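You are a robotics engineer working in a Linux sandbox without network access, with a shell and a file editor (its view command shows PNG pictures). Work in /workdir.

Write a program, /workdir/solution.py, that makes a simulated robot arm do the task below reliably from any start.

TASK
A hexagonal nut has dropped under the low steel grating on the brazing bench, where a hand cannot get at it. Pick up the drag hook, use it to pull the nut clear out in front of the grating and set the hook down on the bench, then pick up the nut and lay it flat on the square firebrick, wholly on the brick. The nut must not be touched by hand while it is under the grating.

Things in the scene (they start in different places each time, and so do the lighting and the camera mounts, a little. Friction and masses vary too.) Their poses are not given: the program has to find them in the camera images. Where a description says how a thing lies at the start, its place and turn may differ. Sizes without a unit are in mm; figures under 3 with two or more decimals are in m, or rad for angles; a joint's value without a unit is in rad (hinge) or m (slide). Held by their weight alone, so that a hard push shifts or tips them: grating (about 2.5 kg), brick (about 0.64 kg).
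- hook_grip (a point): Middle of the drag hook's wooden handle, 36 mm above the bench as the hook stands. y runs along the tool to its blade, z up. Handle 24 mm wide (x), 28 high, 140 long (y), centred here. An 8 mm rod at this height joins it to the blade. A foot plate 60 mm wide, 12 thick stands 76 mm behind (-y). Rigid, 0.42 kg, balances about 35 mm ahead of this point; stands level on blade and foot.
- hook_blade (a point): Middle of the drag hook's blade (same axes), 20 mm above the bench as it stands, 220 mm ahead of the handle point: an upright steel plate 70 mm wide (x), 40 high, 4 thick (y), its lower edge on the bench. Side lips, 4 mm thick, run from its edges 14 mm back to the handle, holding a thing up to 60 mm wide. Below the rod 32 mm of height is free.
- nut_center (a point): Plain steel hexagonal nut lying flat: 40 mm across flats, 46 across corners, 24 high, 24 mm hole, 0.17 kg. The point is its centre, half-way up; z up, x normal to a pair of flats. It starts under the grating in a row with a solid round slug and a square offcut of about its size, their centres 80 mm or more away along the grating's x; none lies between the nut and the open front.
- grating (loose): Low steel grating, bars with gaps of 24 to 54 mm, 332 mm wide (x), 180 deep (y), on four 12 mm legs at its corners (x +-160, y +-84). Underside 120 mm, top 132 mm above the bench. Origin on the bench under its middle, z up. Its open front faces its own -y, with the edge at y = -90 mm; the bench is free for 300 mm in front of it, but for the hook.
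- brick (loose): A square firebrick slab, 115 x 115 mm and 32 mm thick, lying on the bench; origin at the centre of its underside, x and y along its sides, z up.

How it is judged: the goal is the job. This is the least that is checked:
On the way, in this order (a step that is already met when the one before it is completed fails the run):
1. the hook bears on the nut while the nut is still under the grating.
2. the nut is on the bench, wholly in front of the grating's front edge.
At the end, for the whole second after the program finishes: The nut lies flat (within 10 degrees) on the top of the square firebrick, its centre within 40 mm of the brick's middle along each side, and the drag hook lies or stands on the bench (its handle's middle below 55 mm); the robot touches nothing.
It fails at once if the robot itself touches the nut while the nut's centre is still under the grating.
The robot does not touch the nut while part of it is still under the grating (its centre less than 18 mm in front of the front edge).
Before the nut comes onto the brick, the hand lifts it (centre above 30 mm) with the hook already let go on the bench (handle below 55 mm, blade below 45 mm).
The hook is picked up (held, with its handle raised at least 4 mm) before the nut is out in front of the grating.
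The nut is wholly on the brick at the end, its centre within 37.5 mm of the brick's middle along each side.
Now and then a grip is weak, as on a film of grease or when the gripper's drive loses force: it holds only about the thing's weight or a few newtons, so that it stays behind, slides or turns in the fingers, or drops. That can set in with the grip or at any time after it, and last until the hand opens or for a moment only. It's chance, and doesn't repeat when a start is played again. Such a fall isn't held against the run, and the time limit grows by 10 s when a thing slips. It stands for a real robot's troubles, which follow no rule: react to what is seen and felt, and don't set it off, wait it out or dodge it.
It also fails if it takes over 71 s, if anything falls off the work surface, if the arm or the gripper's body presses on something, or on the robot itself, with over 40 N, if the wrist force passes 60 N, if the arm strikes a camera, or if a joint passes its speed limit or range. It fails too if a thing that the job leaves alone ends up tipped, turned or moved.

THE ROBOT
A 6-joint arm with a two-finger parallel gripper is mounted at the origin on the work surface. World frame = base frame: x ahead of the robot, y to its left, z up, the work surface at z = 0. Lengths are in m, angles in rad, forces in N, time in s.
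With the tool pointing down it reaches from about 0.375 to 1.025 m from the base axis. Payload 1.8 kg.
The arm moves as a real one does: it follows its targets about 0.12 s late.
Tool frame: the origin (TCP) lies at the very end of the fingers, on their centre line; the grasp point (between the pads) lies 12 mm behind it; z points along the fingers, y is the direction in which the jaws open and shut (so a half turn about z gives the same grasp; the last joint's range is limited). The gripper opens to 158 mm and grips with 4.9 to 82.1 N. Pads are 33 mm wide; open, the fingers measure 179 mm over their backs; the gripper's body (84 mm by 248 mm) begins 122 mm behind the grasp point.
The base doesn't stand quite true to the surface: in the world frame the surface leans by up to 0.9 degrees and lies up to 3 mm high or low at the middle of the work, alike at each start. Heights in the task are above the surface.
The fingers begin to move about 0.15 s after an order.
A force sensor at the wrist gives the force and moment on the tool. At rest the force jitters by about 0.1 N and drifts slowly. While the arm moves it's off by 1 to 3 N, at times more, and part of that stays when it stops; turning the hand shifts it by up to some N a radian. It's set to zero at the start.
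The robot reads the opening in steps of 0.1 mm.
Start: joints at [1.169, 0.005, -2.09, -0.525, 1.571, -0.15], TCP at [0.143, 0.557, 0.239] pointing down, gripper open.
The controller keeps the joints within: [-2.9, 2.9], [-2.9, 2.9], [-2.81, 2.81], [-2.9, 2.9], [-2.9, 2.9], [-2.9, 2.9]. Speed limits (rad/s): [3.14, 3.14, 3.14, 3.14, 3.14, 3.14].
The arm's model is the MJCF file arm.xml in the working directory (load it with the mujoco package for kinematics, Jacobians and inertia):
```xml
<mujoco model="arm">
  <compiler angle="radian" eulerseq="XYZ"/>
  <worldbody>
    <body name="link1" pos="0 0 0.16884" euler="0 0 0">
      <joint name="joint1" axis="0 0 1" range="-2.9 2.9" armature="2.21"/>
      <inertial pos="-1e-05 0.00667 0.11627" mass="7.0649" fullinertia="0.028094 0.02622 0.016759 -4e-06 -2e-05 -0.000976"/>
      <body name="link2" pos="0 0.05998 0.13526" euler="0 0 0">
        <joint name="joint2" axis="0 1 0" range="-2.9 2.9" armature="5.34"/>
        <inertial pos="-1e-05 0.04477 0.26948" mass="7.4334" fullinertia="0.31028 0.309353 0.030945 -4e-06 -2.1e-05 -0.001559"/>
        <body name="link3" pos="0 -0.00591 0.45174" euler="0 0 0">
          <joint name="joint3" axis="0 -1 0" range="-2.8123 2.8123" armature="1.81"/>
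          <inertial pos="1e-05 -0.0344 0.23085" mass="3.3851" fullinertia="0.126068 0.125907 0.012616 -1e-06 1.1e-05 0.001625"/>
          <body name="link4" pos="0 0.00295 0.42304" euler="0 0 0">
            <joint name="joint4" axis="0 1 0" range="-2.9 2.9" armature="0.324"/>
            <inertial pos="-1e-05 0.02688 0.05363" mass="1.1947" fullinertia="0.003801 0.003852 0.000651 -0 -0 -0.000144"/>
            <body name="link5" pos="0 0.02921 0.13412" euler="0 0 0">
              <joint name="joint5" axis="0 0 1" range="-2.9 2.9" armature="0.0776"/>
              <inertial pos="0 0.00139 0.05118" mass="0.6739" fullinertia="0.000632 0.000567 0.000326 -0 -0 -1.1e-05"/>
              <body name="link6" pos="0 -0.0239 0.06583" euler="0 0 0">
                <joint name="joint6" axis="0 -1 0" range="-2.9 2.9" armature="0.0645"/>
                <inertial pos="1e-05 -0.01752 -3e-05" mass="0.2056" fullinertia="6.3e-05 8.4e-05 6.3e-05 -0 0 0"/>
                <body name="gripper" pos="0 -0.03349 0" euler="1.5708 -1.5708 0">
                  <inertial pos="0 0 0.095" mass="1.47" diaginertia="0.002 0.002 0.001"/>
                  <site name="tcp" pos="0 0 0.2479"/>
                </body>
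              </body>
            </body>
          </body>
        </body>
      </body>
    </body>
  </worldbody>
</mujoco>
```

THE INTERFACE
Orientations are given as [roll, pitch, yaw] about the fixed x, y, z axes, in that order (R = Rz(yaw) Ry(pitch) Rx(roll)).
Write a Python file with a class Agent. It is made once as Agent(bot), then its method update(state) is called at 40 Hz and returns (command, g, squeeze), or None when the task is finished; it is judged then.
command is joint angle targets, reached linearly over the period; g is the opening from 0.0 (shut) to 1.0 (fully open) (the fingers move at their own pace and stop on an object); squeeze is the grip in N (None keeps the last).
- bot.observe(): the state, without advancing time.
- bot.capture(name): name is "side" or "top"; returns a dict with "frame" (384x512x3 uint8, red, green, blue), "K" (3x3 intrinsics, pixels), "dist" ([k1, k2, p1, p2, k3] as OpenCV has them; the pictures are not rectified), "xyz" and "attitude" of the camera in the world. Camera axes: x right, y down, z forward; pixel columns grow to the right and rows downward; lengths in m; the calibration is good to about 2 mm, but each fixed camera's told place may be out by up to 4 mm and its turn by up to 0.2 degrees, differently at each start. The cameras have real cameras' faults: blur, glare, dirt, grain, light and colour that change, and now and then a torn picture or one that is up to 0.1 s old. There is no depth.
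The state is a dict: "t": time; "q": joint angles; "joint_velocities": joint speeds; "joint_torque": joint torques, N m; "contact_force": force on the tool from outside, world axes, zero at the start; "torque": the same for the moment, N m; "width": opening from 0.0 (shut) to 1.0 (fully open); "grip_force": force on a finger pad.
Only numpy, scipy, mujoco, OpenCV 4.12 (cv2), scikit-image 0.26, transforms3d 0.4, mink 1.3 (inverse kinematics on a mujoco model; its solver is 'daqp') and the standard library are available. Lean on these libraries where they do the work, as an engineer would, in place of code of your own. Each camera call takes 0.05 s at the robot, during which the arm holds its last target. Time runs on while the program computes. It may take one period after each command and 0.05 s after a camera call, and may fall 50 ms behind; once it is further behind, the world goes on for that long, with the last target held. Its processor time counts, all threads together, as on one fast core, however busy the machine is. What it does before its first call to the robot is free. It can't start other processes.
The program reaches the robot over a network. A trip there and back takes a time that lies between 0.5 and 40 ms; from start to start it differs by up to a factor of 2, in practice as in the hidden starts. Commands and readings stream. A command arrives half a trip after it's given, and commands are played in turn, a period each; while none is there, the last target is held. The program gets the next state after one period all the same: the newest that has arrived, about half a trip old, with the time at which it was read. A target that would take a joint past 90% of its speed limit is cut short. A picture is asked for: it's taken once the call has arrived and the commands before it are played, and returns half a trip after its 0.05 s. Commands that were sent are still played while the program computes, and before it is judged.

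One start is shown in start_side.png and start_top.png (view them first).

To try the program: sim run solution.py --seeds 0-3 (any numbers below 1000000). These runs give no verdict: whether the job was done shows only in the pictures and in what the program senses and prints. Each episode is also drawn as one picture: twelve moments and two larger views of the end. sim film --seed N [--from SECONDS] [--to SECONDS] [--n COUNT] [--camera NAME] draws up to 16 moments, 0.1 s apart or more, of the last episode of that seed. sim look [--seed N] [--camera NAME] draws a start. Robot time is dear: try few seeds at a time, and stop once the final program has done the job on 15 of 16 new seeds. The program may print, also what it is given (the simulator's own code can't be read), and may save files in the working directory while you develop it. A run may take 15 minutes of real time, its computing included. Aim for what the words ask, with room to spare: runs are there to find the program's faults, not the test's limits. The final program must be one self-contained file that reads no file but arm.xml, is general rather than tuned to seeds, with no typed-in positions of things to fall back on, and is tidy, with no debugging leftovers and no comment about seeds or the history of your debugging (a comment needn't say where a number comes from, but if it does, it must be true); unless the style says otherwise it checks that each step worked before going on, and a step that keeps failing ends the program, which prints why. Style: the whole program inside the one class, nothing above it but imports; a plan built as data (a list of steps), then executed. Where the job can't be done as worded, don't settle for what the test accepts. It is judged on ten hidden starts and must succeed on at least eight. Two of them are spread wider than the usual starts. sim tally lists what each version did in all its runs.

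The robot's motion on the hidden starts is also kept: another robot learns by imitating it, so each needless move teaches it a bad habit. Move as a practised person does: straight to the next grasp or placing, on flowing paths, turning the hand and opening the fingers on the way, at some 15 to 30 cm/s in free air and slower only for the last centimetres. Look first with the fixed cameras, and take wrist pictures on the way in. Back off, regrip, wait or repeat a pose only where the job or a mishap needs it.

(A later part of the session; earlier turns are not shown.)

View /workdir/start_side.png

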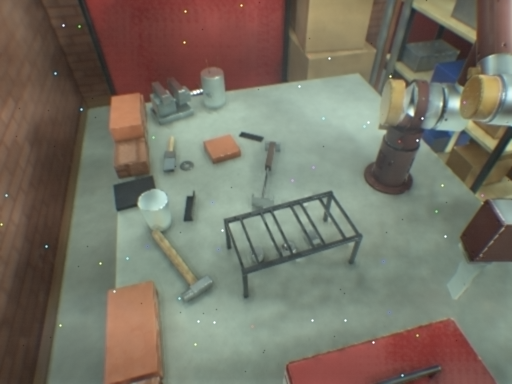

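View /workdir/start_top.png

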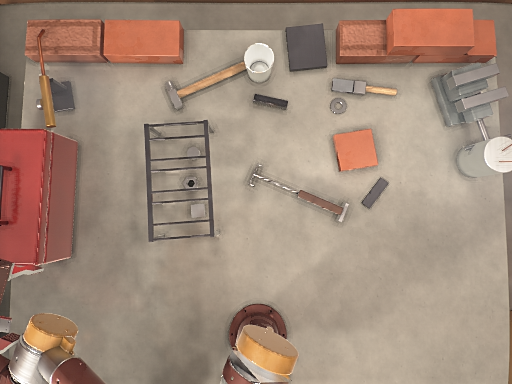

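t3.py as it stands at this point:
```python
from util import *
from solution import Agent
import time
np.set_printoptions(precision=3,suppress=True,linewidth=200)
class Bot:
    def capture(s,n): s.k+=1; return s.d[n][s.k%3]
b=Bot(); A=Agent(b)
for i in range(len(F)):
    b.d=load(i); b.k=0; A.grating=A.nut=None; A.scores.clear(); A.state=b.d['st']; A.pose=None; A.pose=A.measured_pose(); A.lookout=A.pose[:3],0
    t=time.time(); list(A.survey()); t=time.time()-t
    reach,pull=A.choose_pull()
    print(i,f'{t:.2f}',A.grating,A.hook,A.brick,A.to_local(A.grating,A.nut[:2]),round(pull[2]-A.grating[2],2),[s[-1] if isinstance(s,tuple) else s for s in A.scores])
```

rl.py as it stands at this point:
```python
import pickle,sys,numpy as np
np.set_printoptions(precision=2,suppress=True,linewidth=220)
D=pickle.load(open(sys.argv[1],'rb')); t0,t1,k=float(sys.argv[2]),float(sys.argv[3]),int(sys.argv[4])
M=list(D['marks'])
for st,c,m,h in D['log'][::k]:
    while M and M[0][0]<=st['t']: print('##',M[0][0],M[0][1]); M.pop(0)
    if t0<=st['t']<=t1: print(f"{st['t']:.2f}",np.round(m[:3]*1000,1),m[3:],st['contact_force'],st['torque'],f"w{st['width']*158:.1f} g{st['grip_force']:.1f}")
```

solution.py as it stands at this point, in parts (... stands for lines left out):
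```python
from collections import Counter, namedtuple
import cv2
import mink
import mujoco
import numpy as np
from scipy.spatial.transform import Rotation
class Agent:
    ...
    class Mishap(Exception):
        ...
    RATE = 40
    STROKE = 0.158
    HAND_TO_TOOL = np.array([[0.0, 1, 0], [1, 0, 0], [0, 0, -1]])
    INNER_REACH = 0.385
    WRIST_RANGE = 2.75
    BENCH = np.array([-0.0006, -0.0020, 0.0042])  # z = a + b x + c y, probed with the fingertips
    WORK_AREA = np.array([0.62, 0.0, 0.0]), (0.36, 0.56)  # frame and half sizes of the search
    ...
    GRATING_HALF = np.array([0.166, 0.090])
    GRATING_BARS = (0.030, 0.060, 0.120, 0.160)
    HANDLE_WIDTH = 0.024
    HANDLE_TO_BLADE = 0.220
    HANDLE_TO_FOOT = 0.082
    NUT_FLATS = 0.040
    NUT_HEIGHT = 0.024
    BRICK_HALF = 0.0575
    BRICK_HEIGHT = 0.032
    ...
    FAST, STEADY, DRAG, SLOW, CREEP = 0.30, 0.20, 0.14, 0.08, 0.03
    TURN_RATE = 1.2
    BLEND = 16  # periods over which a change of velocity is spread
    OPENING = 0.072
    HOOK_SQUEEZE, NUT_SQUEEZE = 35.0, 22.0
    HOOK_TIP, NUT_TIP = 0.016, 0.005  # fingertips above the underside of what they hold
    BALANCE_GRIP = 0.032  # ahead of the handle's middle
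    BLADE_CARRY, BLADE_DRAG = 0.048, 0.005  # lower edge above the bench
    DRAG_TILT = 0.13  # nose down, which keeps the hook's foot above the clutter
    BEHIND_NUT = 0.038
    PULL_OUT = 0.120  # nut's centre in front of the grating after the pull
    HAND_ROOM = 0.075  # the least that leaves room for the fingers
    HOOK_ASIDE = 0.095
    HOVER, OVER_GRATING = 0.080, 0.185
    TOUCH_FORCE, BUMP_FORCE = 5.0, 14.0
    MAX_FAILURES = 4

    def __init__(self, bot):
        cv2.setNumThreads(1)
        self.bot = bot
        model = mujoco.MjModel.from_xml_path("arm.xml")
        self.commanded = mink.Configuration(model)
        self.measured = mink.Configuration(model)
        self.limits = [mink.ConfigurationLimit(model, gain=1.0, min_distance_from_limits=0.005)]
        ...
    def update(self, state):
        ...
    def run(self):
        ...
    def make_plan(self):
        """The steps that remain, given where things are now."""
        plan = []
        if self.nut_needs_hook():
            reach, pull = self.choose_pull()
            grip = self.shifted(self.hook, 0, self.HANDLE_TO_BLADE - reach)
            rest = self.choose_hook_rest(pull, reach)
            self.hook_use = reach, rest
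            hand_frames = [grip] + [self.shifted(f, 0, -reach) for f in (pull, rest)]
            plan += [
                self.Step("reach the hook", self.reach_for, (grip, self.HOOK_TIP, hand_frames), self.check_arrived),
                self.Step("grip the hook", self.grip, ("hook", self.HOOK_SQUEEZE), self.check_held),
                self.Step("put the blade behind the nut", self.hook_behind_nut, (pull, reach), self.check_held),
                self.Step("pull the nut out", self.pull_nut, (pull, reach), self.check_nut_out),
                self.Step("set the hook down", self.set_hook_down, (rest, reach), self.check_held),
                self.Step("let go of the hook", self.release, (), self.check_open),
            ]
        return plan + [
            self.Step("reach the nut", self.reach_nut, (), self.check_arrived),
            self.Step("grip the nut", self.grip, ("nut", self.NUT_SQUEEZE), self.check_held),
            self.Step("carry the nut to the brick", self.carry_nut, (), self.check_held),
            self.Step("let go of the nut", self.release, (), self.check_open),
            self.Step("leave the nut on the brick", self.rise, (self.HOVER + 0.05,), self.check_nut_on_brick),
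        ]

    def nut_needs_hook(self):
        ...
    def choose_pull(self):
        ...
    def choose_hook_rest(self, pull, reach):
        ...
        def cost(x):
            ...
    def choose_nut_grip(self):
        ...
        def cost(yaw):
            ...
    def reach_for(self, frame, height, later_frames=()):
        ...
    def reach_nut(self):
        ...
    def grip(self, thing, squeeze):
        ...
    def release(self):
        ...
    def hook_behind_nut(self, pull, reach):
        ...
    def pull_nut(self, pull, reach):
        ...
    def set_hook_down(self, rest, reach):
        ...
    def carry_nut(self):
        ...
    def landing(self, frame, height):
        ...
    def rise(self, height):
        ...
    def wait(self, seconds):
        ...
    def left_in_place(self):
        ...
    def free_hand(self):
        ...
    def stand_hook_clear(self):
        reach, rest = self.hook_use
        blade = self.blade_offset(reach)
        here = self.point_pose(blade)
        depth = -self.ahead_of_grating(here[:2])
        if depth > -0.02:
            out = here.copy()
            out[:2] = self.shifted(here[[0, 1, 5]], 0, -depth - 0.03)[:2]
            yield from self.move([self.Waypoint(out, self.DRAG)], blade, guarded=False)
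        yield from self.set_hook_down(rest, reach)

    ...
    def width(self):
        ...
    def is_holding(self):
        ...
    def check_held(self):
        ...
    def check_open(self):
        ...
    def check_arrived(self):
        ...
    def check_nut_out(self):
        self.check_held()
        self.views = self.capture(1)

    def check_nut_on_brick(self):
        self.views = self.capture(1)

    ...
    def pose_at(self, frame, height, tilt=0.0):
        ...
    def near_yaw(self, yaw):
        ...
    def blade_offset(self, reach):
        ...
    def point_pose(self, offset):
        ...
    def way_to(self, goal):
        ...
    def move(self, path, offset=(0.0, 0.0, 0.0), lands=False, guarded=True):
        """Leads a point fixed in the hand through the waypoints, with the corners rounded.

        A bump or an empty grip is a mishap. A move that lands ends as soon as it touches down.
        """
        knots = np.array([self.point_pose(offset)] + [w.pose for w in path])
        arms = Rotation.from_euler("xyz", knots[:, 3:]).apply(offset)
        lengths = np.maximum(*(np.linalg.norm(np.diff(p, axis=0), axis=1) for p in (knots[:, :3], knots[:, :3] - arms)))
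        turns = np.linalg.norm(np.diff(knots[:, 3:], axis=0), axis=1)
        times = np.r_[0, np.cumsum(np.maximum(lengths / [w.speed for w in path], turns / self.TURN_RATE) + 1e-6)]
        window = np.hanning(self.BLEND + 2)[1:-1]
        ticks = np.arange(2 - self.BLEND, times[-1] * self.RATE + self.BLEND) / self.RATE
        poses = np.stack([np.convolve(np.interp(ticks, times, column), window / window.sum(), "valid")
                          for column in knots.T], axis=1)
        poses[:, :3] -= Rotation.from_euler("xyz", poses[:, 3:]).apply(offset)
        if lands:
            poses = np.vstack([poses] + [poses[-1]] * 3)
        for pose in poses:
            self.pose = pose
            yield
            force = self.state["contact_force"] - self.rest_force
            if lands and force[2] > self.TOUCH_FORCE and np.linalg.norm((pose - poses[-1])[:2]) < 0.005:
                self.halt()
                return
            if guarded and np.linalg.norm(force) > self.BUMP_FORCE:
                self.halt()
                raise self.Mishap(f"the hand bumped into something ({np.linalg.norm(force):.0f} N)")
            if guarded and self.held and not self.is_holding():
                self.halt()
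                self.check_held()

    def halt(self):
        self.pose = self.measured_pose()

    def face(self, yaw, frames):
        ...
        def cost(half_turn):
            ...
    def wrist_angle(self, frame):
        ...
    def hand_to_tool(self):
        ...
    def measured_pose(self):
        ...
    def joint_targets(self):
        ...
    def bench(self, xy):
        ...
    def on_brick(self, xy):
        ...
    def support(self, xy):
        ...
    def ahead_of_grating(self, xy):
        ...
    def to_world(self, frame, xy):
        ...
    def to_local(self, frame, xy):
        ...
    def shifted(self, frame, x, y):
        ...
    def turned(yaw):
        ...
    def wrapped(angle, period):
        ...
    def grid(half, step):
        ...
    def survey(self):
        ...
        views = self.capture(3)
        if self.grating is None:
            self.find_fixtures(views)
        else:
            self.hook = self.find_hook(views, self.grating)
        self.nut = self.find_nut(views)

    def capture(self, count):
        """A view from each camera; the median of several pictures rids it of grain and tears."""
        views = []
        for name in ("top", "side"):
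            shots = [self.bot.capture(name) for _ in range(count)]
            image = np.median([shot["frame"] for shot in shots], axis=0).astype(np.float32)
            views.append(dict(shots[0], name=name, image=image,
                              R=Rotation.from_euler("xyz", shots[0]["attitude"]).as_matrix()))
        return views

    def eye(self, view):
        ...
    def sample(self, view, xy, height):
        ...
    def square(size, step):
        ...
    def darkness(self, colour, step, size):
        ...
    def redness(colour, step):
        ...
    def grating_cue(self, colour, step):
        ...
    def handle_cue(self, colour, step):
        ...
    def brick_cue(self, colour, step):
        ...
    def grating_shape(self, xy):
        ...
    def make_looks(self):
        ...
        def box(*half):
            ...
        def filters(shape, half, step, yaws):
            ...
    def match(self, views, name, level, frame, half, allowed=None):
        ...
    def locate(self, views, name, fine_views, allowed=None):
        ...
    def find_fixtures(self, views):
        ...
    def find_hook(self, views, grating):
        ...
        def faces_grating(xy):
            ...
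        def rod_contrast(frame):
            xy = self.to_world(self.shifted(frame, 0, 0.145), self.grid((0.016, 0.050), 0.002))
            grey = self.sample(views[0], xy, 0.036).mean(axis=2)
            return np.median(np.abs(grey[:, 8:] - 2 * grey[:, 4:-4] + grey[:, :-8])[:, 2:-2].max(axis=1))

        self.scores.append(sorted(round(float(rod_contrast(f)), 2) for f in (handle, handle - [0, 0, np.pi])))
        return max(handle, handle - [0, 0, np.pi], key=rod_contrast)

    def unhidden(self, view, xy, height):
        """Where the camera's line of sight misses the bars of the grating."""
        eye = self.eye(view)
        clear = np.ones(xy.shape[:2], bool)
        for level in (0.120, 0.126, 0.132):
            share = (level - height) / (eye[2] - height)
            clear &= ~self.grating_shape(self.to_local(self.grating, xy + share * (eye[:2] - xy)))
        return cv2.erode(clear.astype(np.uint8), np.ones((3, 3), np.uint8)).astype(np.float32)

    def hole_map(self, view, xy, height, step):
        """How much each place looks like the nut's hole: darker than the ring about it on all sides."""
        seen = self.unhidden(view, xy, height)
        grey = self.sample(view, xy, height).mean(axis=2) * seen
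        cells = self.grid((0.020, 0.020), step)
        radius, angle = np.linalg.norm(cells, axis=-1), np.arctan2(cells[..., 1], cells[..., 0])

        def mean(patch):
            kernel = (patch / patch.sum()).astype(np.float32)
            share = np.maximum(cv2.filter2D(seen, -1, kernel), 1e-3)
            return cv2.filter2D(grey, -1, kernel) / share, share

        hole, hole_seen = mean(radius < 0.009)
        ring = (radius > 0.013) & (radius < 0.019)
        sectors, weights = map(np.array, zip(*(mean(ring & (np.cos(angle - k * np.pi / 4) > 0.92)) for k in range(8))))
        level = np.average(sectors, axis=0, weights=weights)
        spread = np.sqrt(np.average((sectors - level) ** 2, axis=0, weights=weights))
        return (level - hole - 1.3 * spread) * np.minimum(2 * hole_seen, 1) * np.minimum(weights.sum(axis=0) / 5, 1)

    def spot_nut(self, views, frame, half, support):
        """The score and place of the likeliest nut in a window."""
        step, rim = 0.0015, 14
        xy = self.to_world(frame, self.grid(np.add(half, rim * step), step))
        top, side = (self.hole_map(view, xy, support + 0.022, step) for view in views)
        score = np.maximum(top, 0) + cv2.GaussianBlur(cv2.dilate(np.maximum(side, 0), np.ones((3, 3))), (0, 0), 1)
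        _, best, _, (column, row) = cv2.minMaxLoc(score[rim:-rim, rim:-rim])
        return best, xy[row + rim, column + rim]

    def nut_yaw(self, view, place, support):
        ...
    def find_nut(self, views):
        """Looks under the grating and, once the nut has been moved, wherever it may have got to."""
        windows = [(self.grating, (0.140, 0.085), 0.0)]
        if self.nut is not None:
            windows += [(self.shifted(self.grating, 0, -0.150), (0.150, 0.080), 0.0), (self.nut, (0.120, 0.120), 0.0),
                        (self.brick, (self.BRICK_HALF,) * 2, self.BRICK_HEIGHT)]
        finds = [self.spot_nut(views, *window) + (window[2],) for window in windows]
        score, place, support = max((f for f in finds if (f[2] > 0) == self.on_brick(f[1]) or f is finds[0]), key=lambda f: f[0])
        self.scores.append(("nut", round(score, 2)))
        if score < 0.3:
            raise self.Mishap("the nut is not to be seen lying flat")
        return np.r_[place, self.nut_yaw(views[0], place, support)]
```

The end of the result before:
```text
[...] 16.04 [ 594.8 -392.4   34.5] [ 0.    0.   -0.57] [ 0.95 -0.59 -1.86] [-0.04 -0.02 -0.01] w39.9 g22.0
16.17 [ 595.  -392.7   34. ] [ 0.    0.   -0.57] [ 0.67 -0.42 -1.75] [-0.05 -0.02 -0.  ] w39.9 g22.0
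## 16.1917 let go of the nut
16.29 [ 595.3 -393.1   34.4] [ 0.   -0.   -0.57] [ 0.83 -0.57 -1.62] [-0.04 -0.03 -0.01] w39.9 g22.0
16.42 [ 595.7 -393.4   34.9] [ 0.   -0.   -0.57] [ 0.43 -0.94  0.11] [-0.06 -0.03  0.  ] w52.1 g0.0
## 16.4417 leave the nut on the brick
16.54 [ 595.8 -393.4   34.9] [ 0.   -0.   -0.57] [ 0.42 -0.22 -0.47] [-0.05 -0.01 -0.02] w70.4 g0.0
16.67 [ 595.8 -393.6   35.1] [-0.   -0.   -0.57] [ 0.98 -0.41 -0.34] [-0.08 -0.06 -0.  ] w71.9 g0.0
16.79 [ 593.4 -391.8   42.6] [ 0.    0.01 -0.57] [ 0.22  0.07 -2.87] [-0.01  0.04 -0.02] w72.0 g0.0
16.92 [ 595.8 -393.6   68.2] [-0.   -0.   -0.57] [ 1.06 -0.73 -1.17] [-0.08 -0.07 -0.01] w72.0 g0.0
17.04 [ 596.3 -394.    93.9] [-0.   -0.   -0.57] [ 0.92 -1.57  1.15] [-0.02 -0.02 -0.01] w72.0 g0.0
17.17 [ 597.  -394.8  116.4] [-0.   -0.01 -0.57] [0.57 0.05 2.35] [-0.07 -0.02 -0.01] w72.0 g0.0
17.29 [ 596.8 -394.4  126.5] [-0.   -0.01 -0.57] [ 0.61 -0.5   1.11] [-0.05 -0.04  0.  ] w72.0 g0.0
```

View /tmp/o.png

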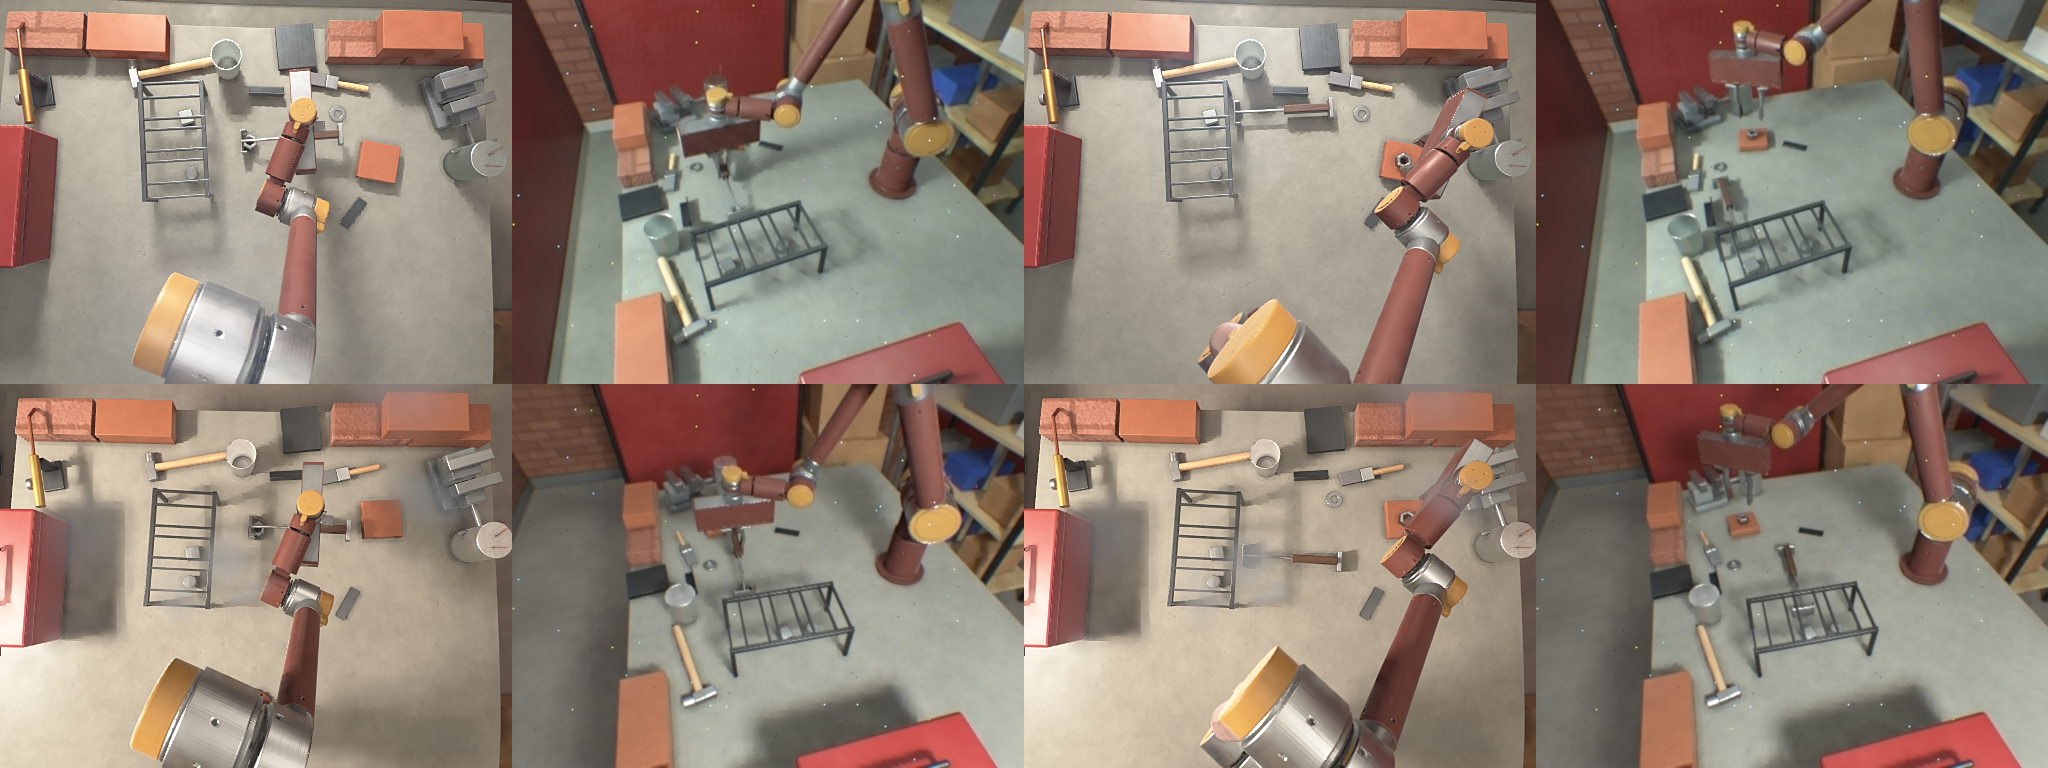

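```bash
cd /workdir; python - <<'E'
s=open('solution.py').read()
def rep(a,b):
    global s
    assert s.count(a)==1,(s.count(a),a); s=s.replace(a,b)
rep('''        self.check_held()
        self.views = self.capture(1)

    def check_nut_on_brick(self):
        self.views = self.capture(1)
''','''        """The nut must be seen in the hook, from above; that also sharpens its place."""
        self.check_held()
        top, = self.capture(1, ["top"])
        blade = self.point_pose(self.blade_offset(self.reach))[[0, 1, 5]]
        score, place = self.spot_nut([top], self.shifted(blade, 0, -0.024), (0.022, 0.008), 0.0, blade)
        print('out',round(score,2),self.to_local(blade,place).round(4),round(np.degrees(self.wrapped(self.nut_yaw(top,place,0)-self.nut[2],np.pi/3))))
        if score > self.NUT_SCORE:
            self.nut[:2] = place

    def check_nut_on_brick(self):
        """The nut must show as a grey patch near the middle of the red brick, from the side."""
        side, = self.capture(1, ["side"])
        step = 0.002
        cells = self.grid((0.050, 0.050), step)
        colour = self.sample(side, self.to_world(self.brick, cells), self.BRICK_HEIGHT + self.NUT_HEIGHT / 2)
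        red = cv2.blur(colour[..., 0] - colour[..., 1], (11, 11))
        inner = np.abs(cells).max(axis=-1) < 0.036
        least, _, (column, row), _ = cv2.minMaxLoc(red, inner.astype(np.uint8))
        print('brick',round(np.percentile(red,75)-least,2),cells[row,column])
''')
rep('''    def capture(self, count):''','''    def capture(self, count, names=("top", "side")):''')
rep('''for name in ("top", "side"):
            shots''','''for name in names:
            shots''')
rep('''    MAX_FAILURES = 4
''','''    MAX_FAILURES = 4
    NUT_SCORE = 0.25
''')
rep('''    def unhidden(self, view, xy, height):
        """Where the camera's line of sight misses the bars of the grating."""
        eye = self.eye(view)
        clear = np.ones(xy.shape[:2], bool)
        for level in (0.120, 0.126, 0.132):
            share = (level - height) / (eye[2] - height)
            clear &= ~self.grating_shape(self.to_local(self.grating, xy + share * (eye[:2] - xy)))
        return cv2.erode(clear.astype(np.uint8), np.ones((3, 3), np.uint8)).astype(np.float32)

    def hole_map(self, view, xy, height, step):''','''    def unhidden(self, view, xy, height, blade):
        """Where the camera's line of sight misses the grating's bars and the rod that ends at this blade."""
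        def crossing(frame, level):
            eye = self.eye(view)
            return self.to_local(frame, xy + (eye[:2] - xy) * (level - height) / (eye[2] - height))

        hidden = np.any([self.grating_shape(crossing(self.grating, level)) for level in (0.120, 0.126, 0.132)], axis=0)
        hidden = cv2.dilate(hidden.astype(np.uint8), np.ones((3, 3), np.uint8)) > 0
        x, y = np.moveaxis(crossing(blade, 0.042), -1, 0)
        hidden |= (np.abs(x) < 0.005) & (y < 0) & (y > -self.HANDLE_TO_BLADE)
        return 1 - hidden.astype(np.float32)

    def hole_map(self, view, xy, height, step, blade):''')
rep("self.unhidden(view, xy, height)","self.unhidden(view, xy, height, blade)")
rep("def spot_nut(self, views, frame, half, support):","def spot_nut(self, views, frame, half, support, blade):")
rep('''        top, side = (self.hole_map(view, xy, support + 0.022, step) for view in views)
        score = np.maximum(top, 0) + cv2.GaussianBlur(cv2.dilate(np.maximum(side, 0), np.ones((3, 3))), (0, 0), 1)
''','''        score = sum(np.maximum(self.hole_map(view, xy, support + 0.022, step, blade), 0) for view in views)
''')
rep("finds = [self.spot_nut(views, *window) +","blade = self.shifted(self.hook, 0, self.HANDLE_TO_BLADE)\n        finds = [self.spot_nut(views, *window, blade) +")
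rep("self.hook_use = reach, rest","self.reach, self.rest = reach, rest")
rep("reach, rest = self.hook_use","reach, rest = self.reach, self.rest")
rep("0.048, 0.005","0.048, 0.007")
open('solution.py','w').write(s)
E
python t3.py | awk '{print $1,$NF}' | xargs; cat solution.py dev_tail.py > dev.py; sim run dev.py --seeds 2-13 | grep -v drawn
```

```text
0 1.02] 1 0.92] 2 1.72] 3 1.24] 4 1.36] 5 2.08] 6 1.01] 7 1.46] 8 1.07] 9 1.05] 10 0.88] 11 0.74] 12 1.37] 13 0.69] 14 0.91] 15 1.43] 16 0.77] 17 0.83] 18 0.9] 19 1.6] 20 1.38] 21 0.72] 22 1.66] 23 1.79]
seed 2: ran (19.91 s, 0.25 s of it while the program computed)
  peaks (forces smoothed over 0.04 s; joint_speed as a share of its limit): {'wrist_N': 6.62, 'joint_speed': 0.47}
  printed:
    out 1.05 [-0.003  -0.0225] -28
    brick 0.32 [-0.004 -0.034]
    18.6 s: the nut is on the brick
    runs/15229683_11784.pkl grip widths [23.9, 40.0]
seed 3: ran (18.43 s, 0.32 s of it while the program computed)
  peaks (forces smoothed over 0.04 s; joint_speed as a share of its limit): {'wrist_N': 6.79, 'joint_speed': 0.47}
  printed:
    out 0.72 [-0.012 -0.018] 11
    brick 0.32 [-0.006 -0.034]
    17.1 s: the nut is on the brick
    runs/15228955_11786.pkl grip widths [23.9, 39.9]
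seed 4: ran (19.74 s, 0.33 s of it while the program computed)
  peaks (forces smoothed over 0.04 s; joint_speed as a share of its limit): {'wrist_N': 7.03, 'joint_speed': 0.49}
  printed:
    out 0.36 [ 0.    -0.021] 29
    brick 0.3 [-0.004  0.   ]
    18.4 s: the nut is on the brick
    runs/15228690_11789.pkl grip widths [23.9, 39.9]
seed 5: ran (19.3 s, 0.29 s of it while the program computed)
  peaks (forces smoothed over 0.04 s; joint_speed as a share of its limit): {'wrist_N': 6.4, 'joint_speed': 0.46}
  printed:
    out 0.17 [ 0.    -0.021] -28
    brick 0.2 [ 0.    -0.034]
    17.9 s: the nut is on the brick
    runs/15230770_11795.pkl grip widths [23.9, 40.0]
seed 6: ran (19.42 s, 0.26 s of it while the program computed)
  peaks (forces smoothed over 0.04 s; joint_speed as a share of its limit): {'wrist_N': 6.43, 'joint_speed': 0.44}
  printed:
    out 0.77 [-0.006  -0.0225] 30
    brick 0.32 [-0.034 -0.004]
    18.1 s: the nut is on the brick
    runs/15257208_12613.pkl grip widths [23.9, 40.0]
seed 7: ran (20.53 s, 0.38 s of it while the program computed)
  peaks (forces smoothed over 0.04 s; joint_speed as a share of its limit): {'wrist_N': 9.01, 'joint_speed': 0.47}
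  printed:
    out 0.79 [-0.0045 -0.0225] -23
    13.5 s: could not carry the nut to the brick: the nut is not in the fingers (they are 35 mm apart)
    brick 0.33 [ 0.002 -0.034]
    19.2 s: the nut is on the brick
    runs/15266399_12635.pkl grip widths [23.9, 40.0, 40.0]
seed 8: ran (18.94 s, 0.28 s of it while the program computed)
  peaks (forces smoothed over 0.04 s; joint_speed as a share of its limit): {'wrist_N': 6.73, 'joint_speed': 0.44}
  printed:
    out 0.52 [ 0.006 -0.021] 30
    brick 0.31 [-0.034 -0.008]
    17.6 s: the nut is on the brick
    runs/15257216_12665.pkl grip widths [23.9, 40.0]
seed 9: ran (18.37 s, 0.28 s of it while the program computed)
  peaks (forces smoothed over 0.04 s; joint_speed as a share of its limit): {'wrist_N': 6.26, 'joint_speed': 0.46}
  printed:
    out 0.55 [-0.003 -0.021] 0
    brick 0.24 [0.002 0.004]
    17.0 s: the nut is on the brick
    runs/15258766_12668.pkl grip widths [23.9, 39.9]
seed 10: ran (18.18 s, 0.3 s of it while the program computed)
  peaks (forces smoothed over 0.04 s; joint_speed as a share of its limit): {'wrist_N': 6.72, 'joint_speed': 0.48}
  printed:
    out 0.27 [-0.    -0.018] -30
    brick 0.31 [-0.034 -0.004]
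    16.8 s: the nut is on the brick
    runs/15283506_13509.pkl grip widths [23.9, 39.9]
seed 11: ran (19.49 s, 0.28 s of it while the program computed)
  peaks (forces smoothed over 0.04 s; joint_speed as a share of its limit): {'wrist_N': 6.8, 'joint_speed': 0.48}
  printed:
    out 0.27 [-0.0045 -0.0195] -6
    brick 0.33 [-0.004 -0.034]
    18.1 s: the nut is on the brick
    runs/15285064_13512.pkl grip widths [23.9, 40.0]
seed 12: ran (18.85 s, 0.32 s of it while the program computed)
  peaks (forces smoothed over 0.04 s; joint_speed as a share of its limit): {'wrist_N': 7.04, 'joint_speed': 0.49}
  printed:
    out 0.82 [-0.003 -0.021] -29
    brick 0.28 [-0.012 -0.004]
    17.5 s: the nut is on the brick
    runs/15286764_13542.pkl grip widths [23.9, 40.0]
seed 13: ran (18.94 s, 0.3 s of it while the program computed)
  peaks (forces smoothed over 0.04 s; joint_speed as a share of its limit): {'wrist_N': 6.2, 'joint_speed': 0.45}
  printed:
    out 0.59 [-0.0075 -0.0195] 30
    brick 0.32 [-0.006 -0.016]
    17.6 s: the nut is on the brick
    runs/15293258_13923.pkl grip widths [23.9, 39.9]
12 run
```

```bash
cd /workdir; python rl.py runs/15266399_12635.pkl 12.8 15.8 2; cat > crops.py <<'E'
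import pickle,glob,cv2,numpy as np,sys
from solution import Agent
from scipy.spatial.transform import Rotation
A=Agent(None)
def mk(n,c): return dict(c,name=n,image=c['frame'].astype('f4'),R=Rotation.from_euler('xyz',c['attitude']).as_matrix())
r=[]
for f in sorted(glob.glob('runs/*'))[int(sys.argv[1]):]:
    D=pickle.load(open(f,'rb')); A.camera_shift=D['shift']
    m=[x for x in D['marks'] if x[1]=='set the hook down'][0]; s=[x for x in D['shots'] if x[0]>3 and x[1]=='top'][0]
    fr=m[2]['nut']-[0,0,np.pi/2]
    a=np.exp(A.sample(mk(*s[1:]),A.to_world(fr,A.grid((.06,.06),.0005)),.022))-15
    b=np.exp(A.sample(mk(*D['shots'][-1][1:]),A.to_world(m[2]['brick']*[1,1,0],A.grid((.09,.09),.00075)),.044))-15
    r.append(np.vstack([a,b]))
while len(r)%7: r.append(r[0]*0)
cv2.imwrite('/tmp/o.png',np.vstack([np.hstack(r[i:i+7]) for i in range(0,len(r),7)])[:,:,::-1].clip(0,255).astype('u1'))
E
python crops.py 0
```

View /tmp/o.png

```text
## 0.0 reach the hook
## 4.1583 grip the hook
## 4.6083 put the blade behind the nut
## 6.6583 pull the nut out
## 8.6083 set the hook down
## 10.6583 let go of the hook
## 10.9833 reach the nut
## 12.6833 grip the nut
12.83 [591.6  80.4   4. ] [ 0.   -0.   -0.58] [ 0.13 -0.29 -0.15] [-0.05  0.01  0.  ] w72.0 g0.0
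12.88 [591.5  80.3   3.9] [ 0.   -0.   -0.58] [-0.06 -0.23  0.08] [-0.04  0.01  0.  ] w65.5 g0.0
12.93 [591.5  80.3   3.9] [ 0.   -0.   -0.58] [-0.1  -0.23 -0.12] [-0.04 -0.   -0.01] w53.4 g0.0
12.98 [591.5  80.4   3.8] [ 0.    0.   -0.58] [-1.08  0.65  1.84] [-0.03  0.09 -0.01] w39.9 g22.1
13.03 [591.5  80.4   3.8] [ 0.    0.   -0.58] [-0.18 -0.11  0.35] [-0.03  0.12  0.  ] w40.0 g22.0
## 13.0583 carry the nut to the brick
13.08 [591.5  80.4   3.8] [ 0.   -0.   -0.58] [-0.44 -0.28  1.12] [-0.02  0.21 -0.  ] w40.0 g22.0
13.13 [591.5  80.4   3.8] [ 0.   -0.   -0.58] [-0.65 -0.25  1.64] [-0.04  0.25  0.  ] w40.0 g22.0
13.18 [591.5  80.4   3.8] [ 0.    0.   -0.58] [-0.31 -0.01  0.51] [-0.02  0.08 -0.01] w39.9 g21.8
13.23 [591.5  80.4   3.7] [ 0.    0.   -0.58] [-0.05 -0.11  0.29] [-0.01  0.05  0.01] w40.0 g6.8
13.28 [591.5  80.4   3.8] [ 0.    0.   -0.58] [ 0.83 -0.15 -0.72] [-0.  -0.1  0. ] w40.0 g5.8
13.33 [590.9  80.2   4.4] [-0.    0.   -0.58] [ 1.39 -1.57 -2.45] [-0.08 -0.11 -0.  ] w40.0 g5.7
13.38 [589.9  80.    7.2] [-0.    0.   -0.58] [-0.7  -2.36 -2.93] [-0.12 -0.01  0.  ] w40.0 g5.7
13.43 [589.7  80.3  12.4] [-0.    0.   -0.58] [ 1.08 -1.37 -2.47] [-0.06 -0.09  0.  ] w40.0 g5.7
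13.48 [589.7  80.3  19.1] [-0.    0.   -0.58] [ 0.79 -1.29 -2.07] [-0.08 -0.04  0.  ] w39.9 g5.6
13.53 [589.6  80.3  26.2] [-0.    0.   -0.58] [ 0.03 -1.56 -1.4 ] [-0.07 -0.02 -0.  ] w21.0 g0.0
13.58 [591.4  80.5  33. ] [ 0.   -0.   -0.58] [-2.26 -2.1   4.9 ] [-0.16  0.33 -0.01] w7.3 g0.0
13.63 [594.6  81.6  32.5] [ 0.01 -0.01 -0.58] [6.29 2.63 5.31] [ 0.36 -0.74  0.01] w2.6 g0.0
13.68 [588.1  79.   25.3] [-0.    0.   -0.58] [-3.   -5.39 -2.85] [-0.4   0.29  0.  ] w3.7 g0.0
13.73 [587.1  79.   22.7] [-0.01  0.   -0.58] [-0.13 -6.23 -1.06] [-0.78 -0.07  0.01] w13.6 g0.0
13.78 [590.3  81.   24.6] [ 0.    0.   -0.58] [2.79 0.28 1.81] [ 0.03 -0.29  0.  ] w26.9 g0.0
13.83 [589.2  80.6  23.6] [-0.    0.   -0.58] [-0.44  0.25  0.12] [ 0.13  0.05 -0.02] w41.3 g0.0
13.88 [587.9  80.1  22. ] [-0.    0.01 -0.58] [-0.97 -0.39 -2.7 ] [-0.05  0.08 -0.01] w56.1 g0.0
## 13.9083 reach the nut
13.93 [588.6  80.6  22.5] [-0.    0.   -0.58] [-0.05 -0.31 -1.15] [-0.08 -0.01 -0.01] w66.5 g0.0
13.98 [589.3  80.6  22.9] [-0.    0.   -0.58] [ 0.65 -0.19 -0.11] [-0.05 -0.08  0.01] w70.0 g0.0
14.03 [588.8  80.1  22.5] [-0.    0.   -0.58] [-0.3  -1.32 -0.79] [-0.1  0.   0. ] w71.3 g0.0
14.08 [588.7  80.5  22.1] [-0.    0.   -0.58] [-0.39 -0.12 -0.62] [-0.02  0.03 -0.01] w71.8 g0.0
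14.13 [589.4  80.7  22.2] [-0.    0.   -0.58] [-0.15  0.06  0.09] [-0.01  0.    0.01] w71.9 g0.0
14.18 [590.2  80.2  21.7] [ 0.    0.   -0.58] [-0.06 -1.09  0.79] [-0.1  -0.01 -0.  ] w72.0 g0.0
14.23 [590.8  80.3  20.3] [ 0.   -0.   -0.58] [-0.49 -0.56  0.72] [-0.08 -0.01  0.01] w72.0 g0.0
14.28 [591.2  80.7  17.8] [ 0.   -0.   -0.58] [-0.3   0.41  0.29] [-0.    0.02  0.  ] w72.0 g0.0
14.33 [591.5  80.4  14.7] [ 0.   -0.   -0.58] [-0.29 -0.88 -0.44] [-0.05 -0.01  0.  ] w72.0 g0.0
14.38 [591.4  80.2  11.2] [ 0.   -0.   -0.58] [ 0.93 -0.3  -0.82] [-0.08 -0.05 -0.  ] w72.0 g0.0
14.43 [590.7  80.4   7.8] [ 0.   -0.   -0.58] [-0.2  -0.22 -1.01] [-0.04 -0.01 -0.  ] w72.0 g0.0
14.48 [589.8  80.5   5.1] [-0.    0.   -0.58] [-0.74 -0.38 -1.74] [-0.03  0.04  0.  ] w72.0 g0.0
14.53 [589.3  80.3   3.6] [-0.    0.   -0.58] [-0.25 -0.61 -1.5 ] [-0.07  0.02  0.  ] w72.0 g0.0
14.58 [589.5  80.3   3.2] [-0.    0.   -0.58] [ 0.33 -0.52 -0.81] [-0.06  0.    0.  ] w72.0 g0.0
14.63 [589.9  80.5   3.5] [ 0.    0.   -0.58] [-0.02 -0.23 -0.76] [-0.03 -0.01  0.  ] w72.0 g0.0
## 14.6583 grip the nut
14.68 [590.2  80.4   3.7] [ 0.   -0.   -0.58] [-0.07 -0.47 -0.2 ] [-0.07 -0.02  0.  ] w72.0 g0.0
14.73 [590.2  80.3   3.7] [ 0.   -0.   -0.58] [ 0.01 -0.66 -0.38] [-0.07 -0.02 -0.01] w72.0 g0.0
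14.78 [589.9  80.4   3.5] [ 0.    0.   -0.58] [-0.19 -0.35 -0.53] [-0.05  0.02  0.  ] w72.0 g0.0
14.83 [589.8  80.5   3.4] [ 0.    0.   -0.58] [-0.11 -0.44 -0.51] [-0.04  0.02 -0.  ] w69.8 g0.0
14.88 [589.8  80.4   3.4] [ 0.    0.   -0.58] [ 0.04 -0.68 -0.15] [-0.08  0.01 -0.01] w59.9 g0.0
14.93 [589.7  80.4   3.4] [ 0.    0.   -0.58] [-0.11 -0.57  0.13] [-0.06  0.    0.01] w46.6 g0.0
14.98 [589.7  80.4   3.4] [ 0.    0.   -0.58] [ 0.37 -0.8  -0.61] [-0.07 -0.03  0.  ] w40.0 g22.0
## 15.0333 carry the nut to the brick
15.03 [589.7  80.4   3.4] [ 0.    0.   -0.58] [ 0.16 -0.64 -0.42] [-0.03 -0.03  0.01] w40.0 g22.0
15.08 [589.7  80.4   3.4] [ 0.    0.   -0.58] [ 0.35 -0.59 -0.3 ] [-0.02 -0.06 -0.  ] w40.0 g22.0
15.13 [589.8  80.4   3.4] [ 0.    0.   -0.58] [ 0.31 -0.43 -0.43] [-0.   -0.07 -0.01] w40.0 g22.0
15.18 [589.7  80.4   3.4] [ 0.    0.   -0.58] [ 0.31 -0.43 -0.37] [ 0.03 -0.06 -0.01] w40.0 g22.0
15.23 [589.7  80.4   3.4] [ 0.    0.   -0.58] [ 0.67 -0.38 -0.75] [ 0.03 -0.1  -0.  ] w40.0 g22.0
15.28 [589.1  80.1   3.6] [-0.    0.   -0.58] [ 0.99 -1.07 -2.93] [-0.05 -0.09  0.01] w40.0 g22.0
15.33 [587.9  79.8   5.4] [-0.    0.   -0.58] [-0.24 -1.25 -3.74] [-0.12  0.05 -0.  ] w40.0 g22.0
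15.38 [587.4  80.2   9.7] [-0.    0.   -0.58] [ 0.61 -0.23 -2.57] [-0.03  0.02 -0.  ] w40.0 g22.0
15.43 [587.6  80.3  15.9] [-0.    0.   -0.58] [ 0.4   1.53 -2.67] [-0.02 -0.02  0.  ] w40.0 g22.0
15.48 [587.6  80.   22.9] [-0.    0.   -0.58] [-0.09  0.42 -2.84] [-0.08 -0.03  0.01] w40.0 g22.0
15.53 [587.3  80.1  29.8] [-0.    0.   -0.58] [-0.9  -0.6  -3.17] [-0.05 -0.05  0.  ] w40.0 g22.0
15.58 [586.5  80.1  36.5] [-0.    0.   -0.58] [-1.22  0.85 -3.58] [ 0.21  0.03 -0.  ] w40.0 g22.0
15.63 [586.   77.4  43. ] [-0.    0.   -0.58] [-1.09  0.64 -2.67] [ 0.2   0.04 -0.  ] w40.0 g22.0
15.68 [586.   71.9  49.5] [-0.    0.   -0.58] [ 0.32  0.79 -3.42] [ 0.05 -0.   -0.  ] w40.0 g22.0
15.73 [586.2  65.4  56.1] [-0.    0.   -0.58] [ 1.66 -1.02 -3.57] [ 0.02 -0.02  0.  ] w40.0 g22.0
15.78 [586.2  58.   62.2] [-0.    0.   -0.58] [ 1.59 -0.93 -1.7 ] [0.08 0.01 0.01] w40.0 g22.0
## 18.0833 let go of the nut
## 18.3333 leave the nut on the brick
```

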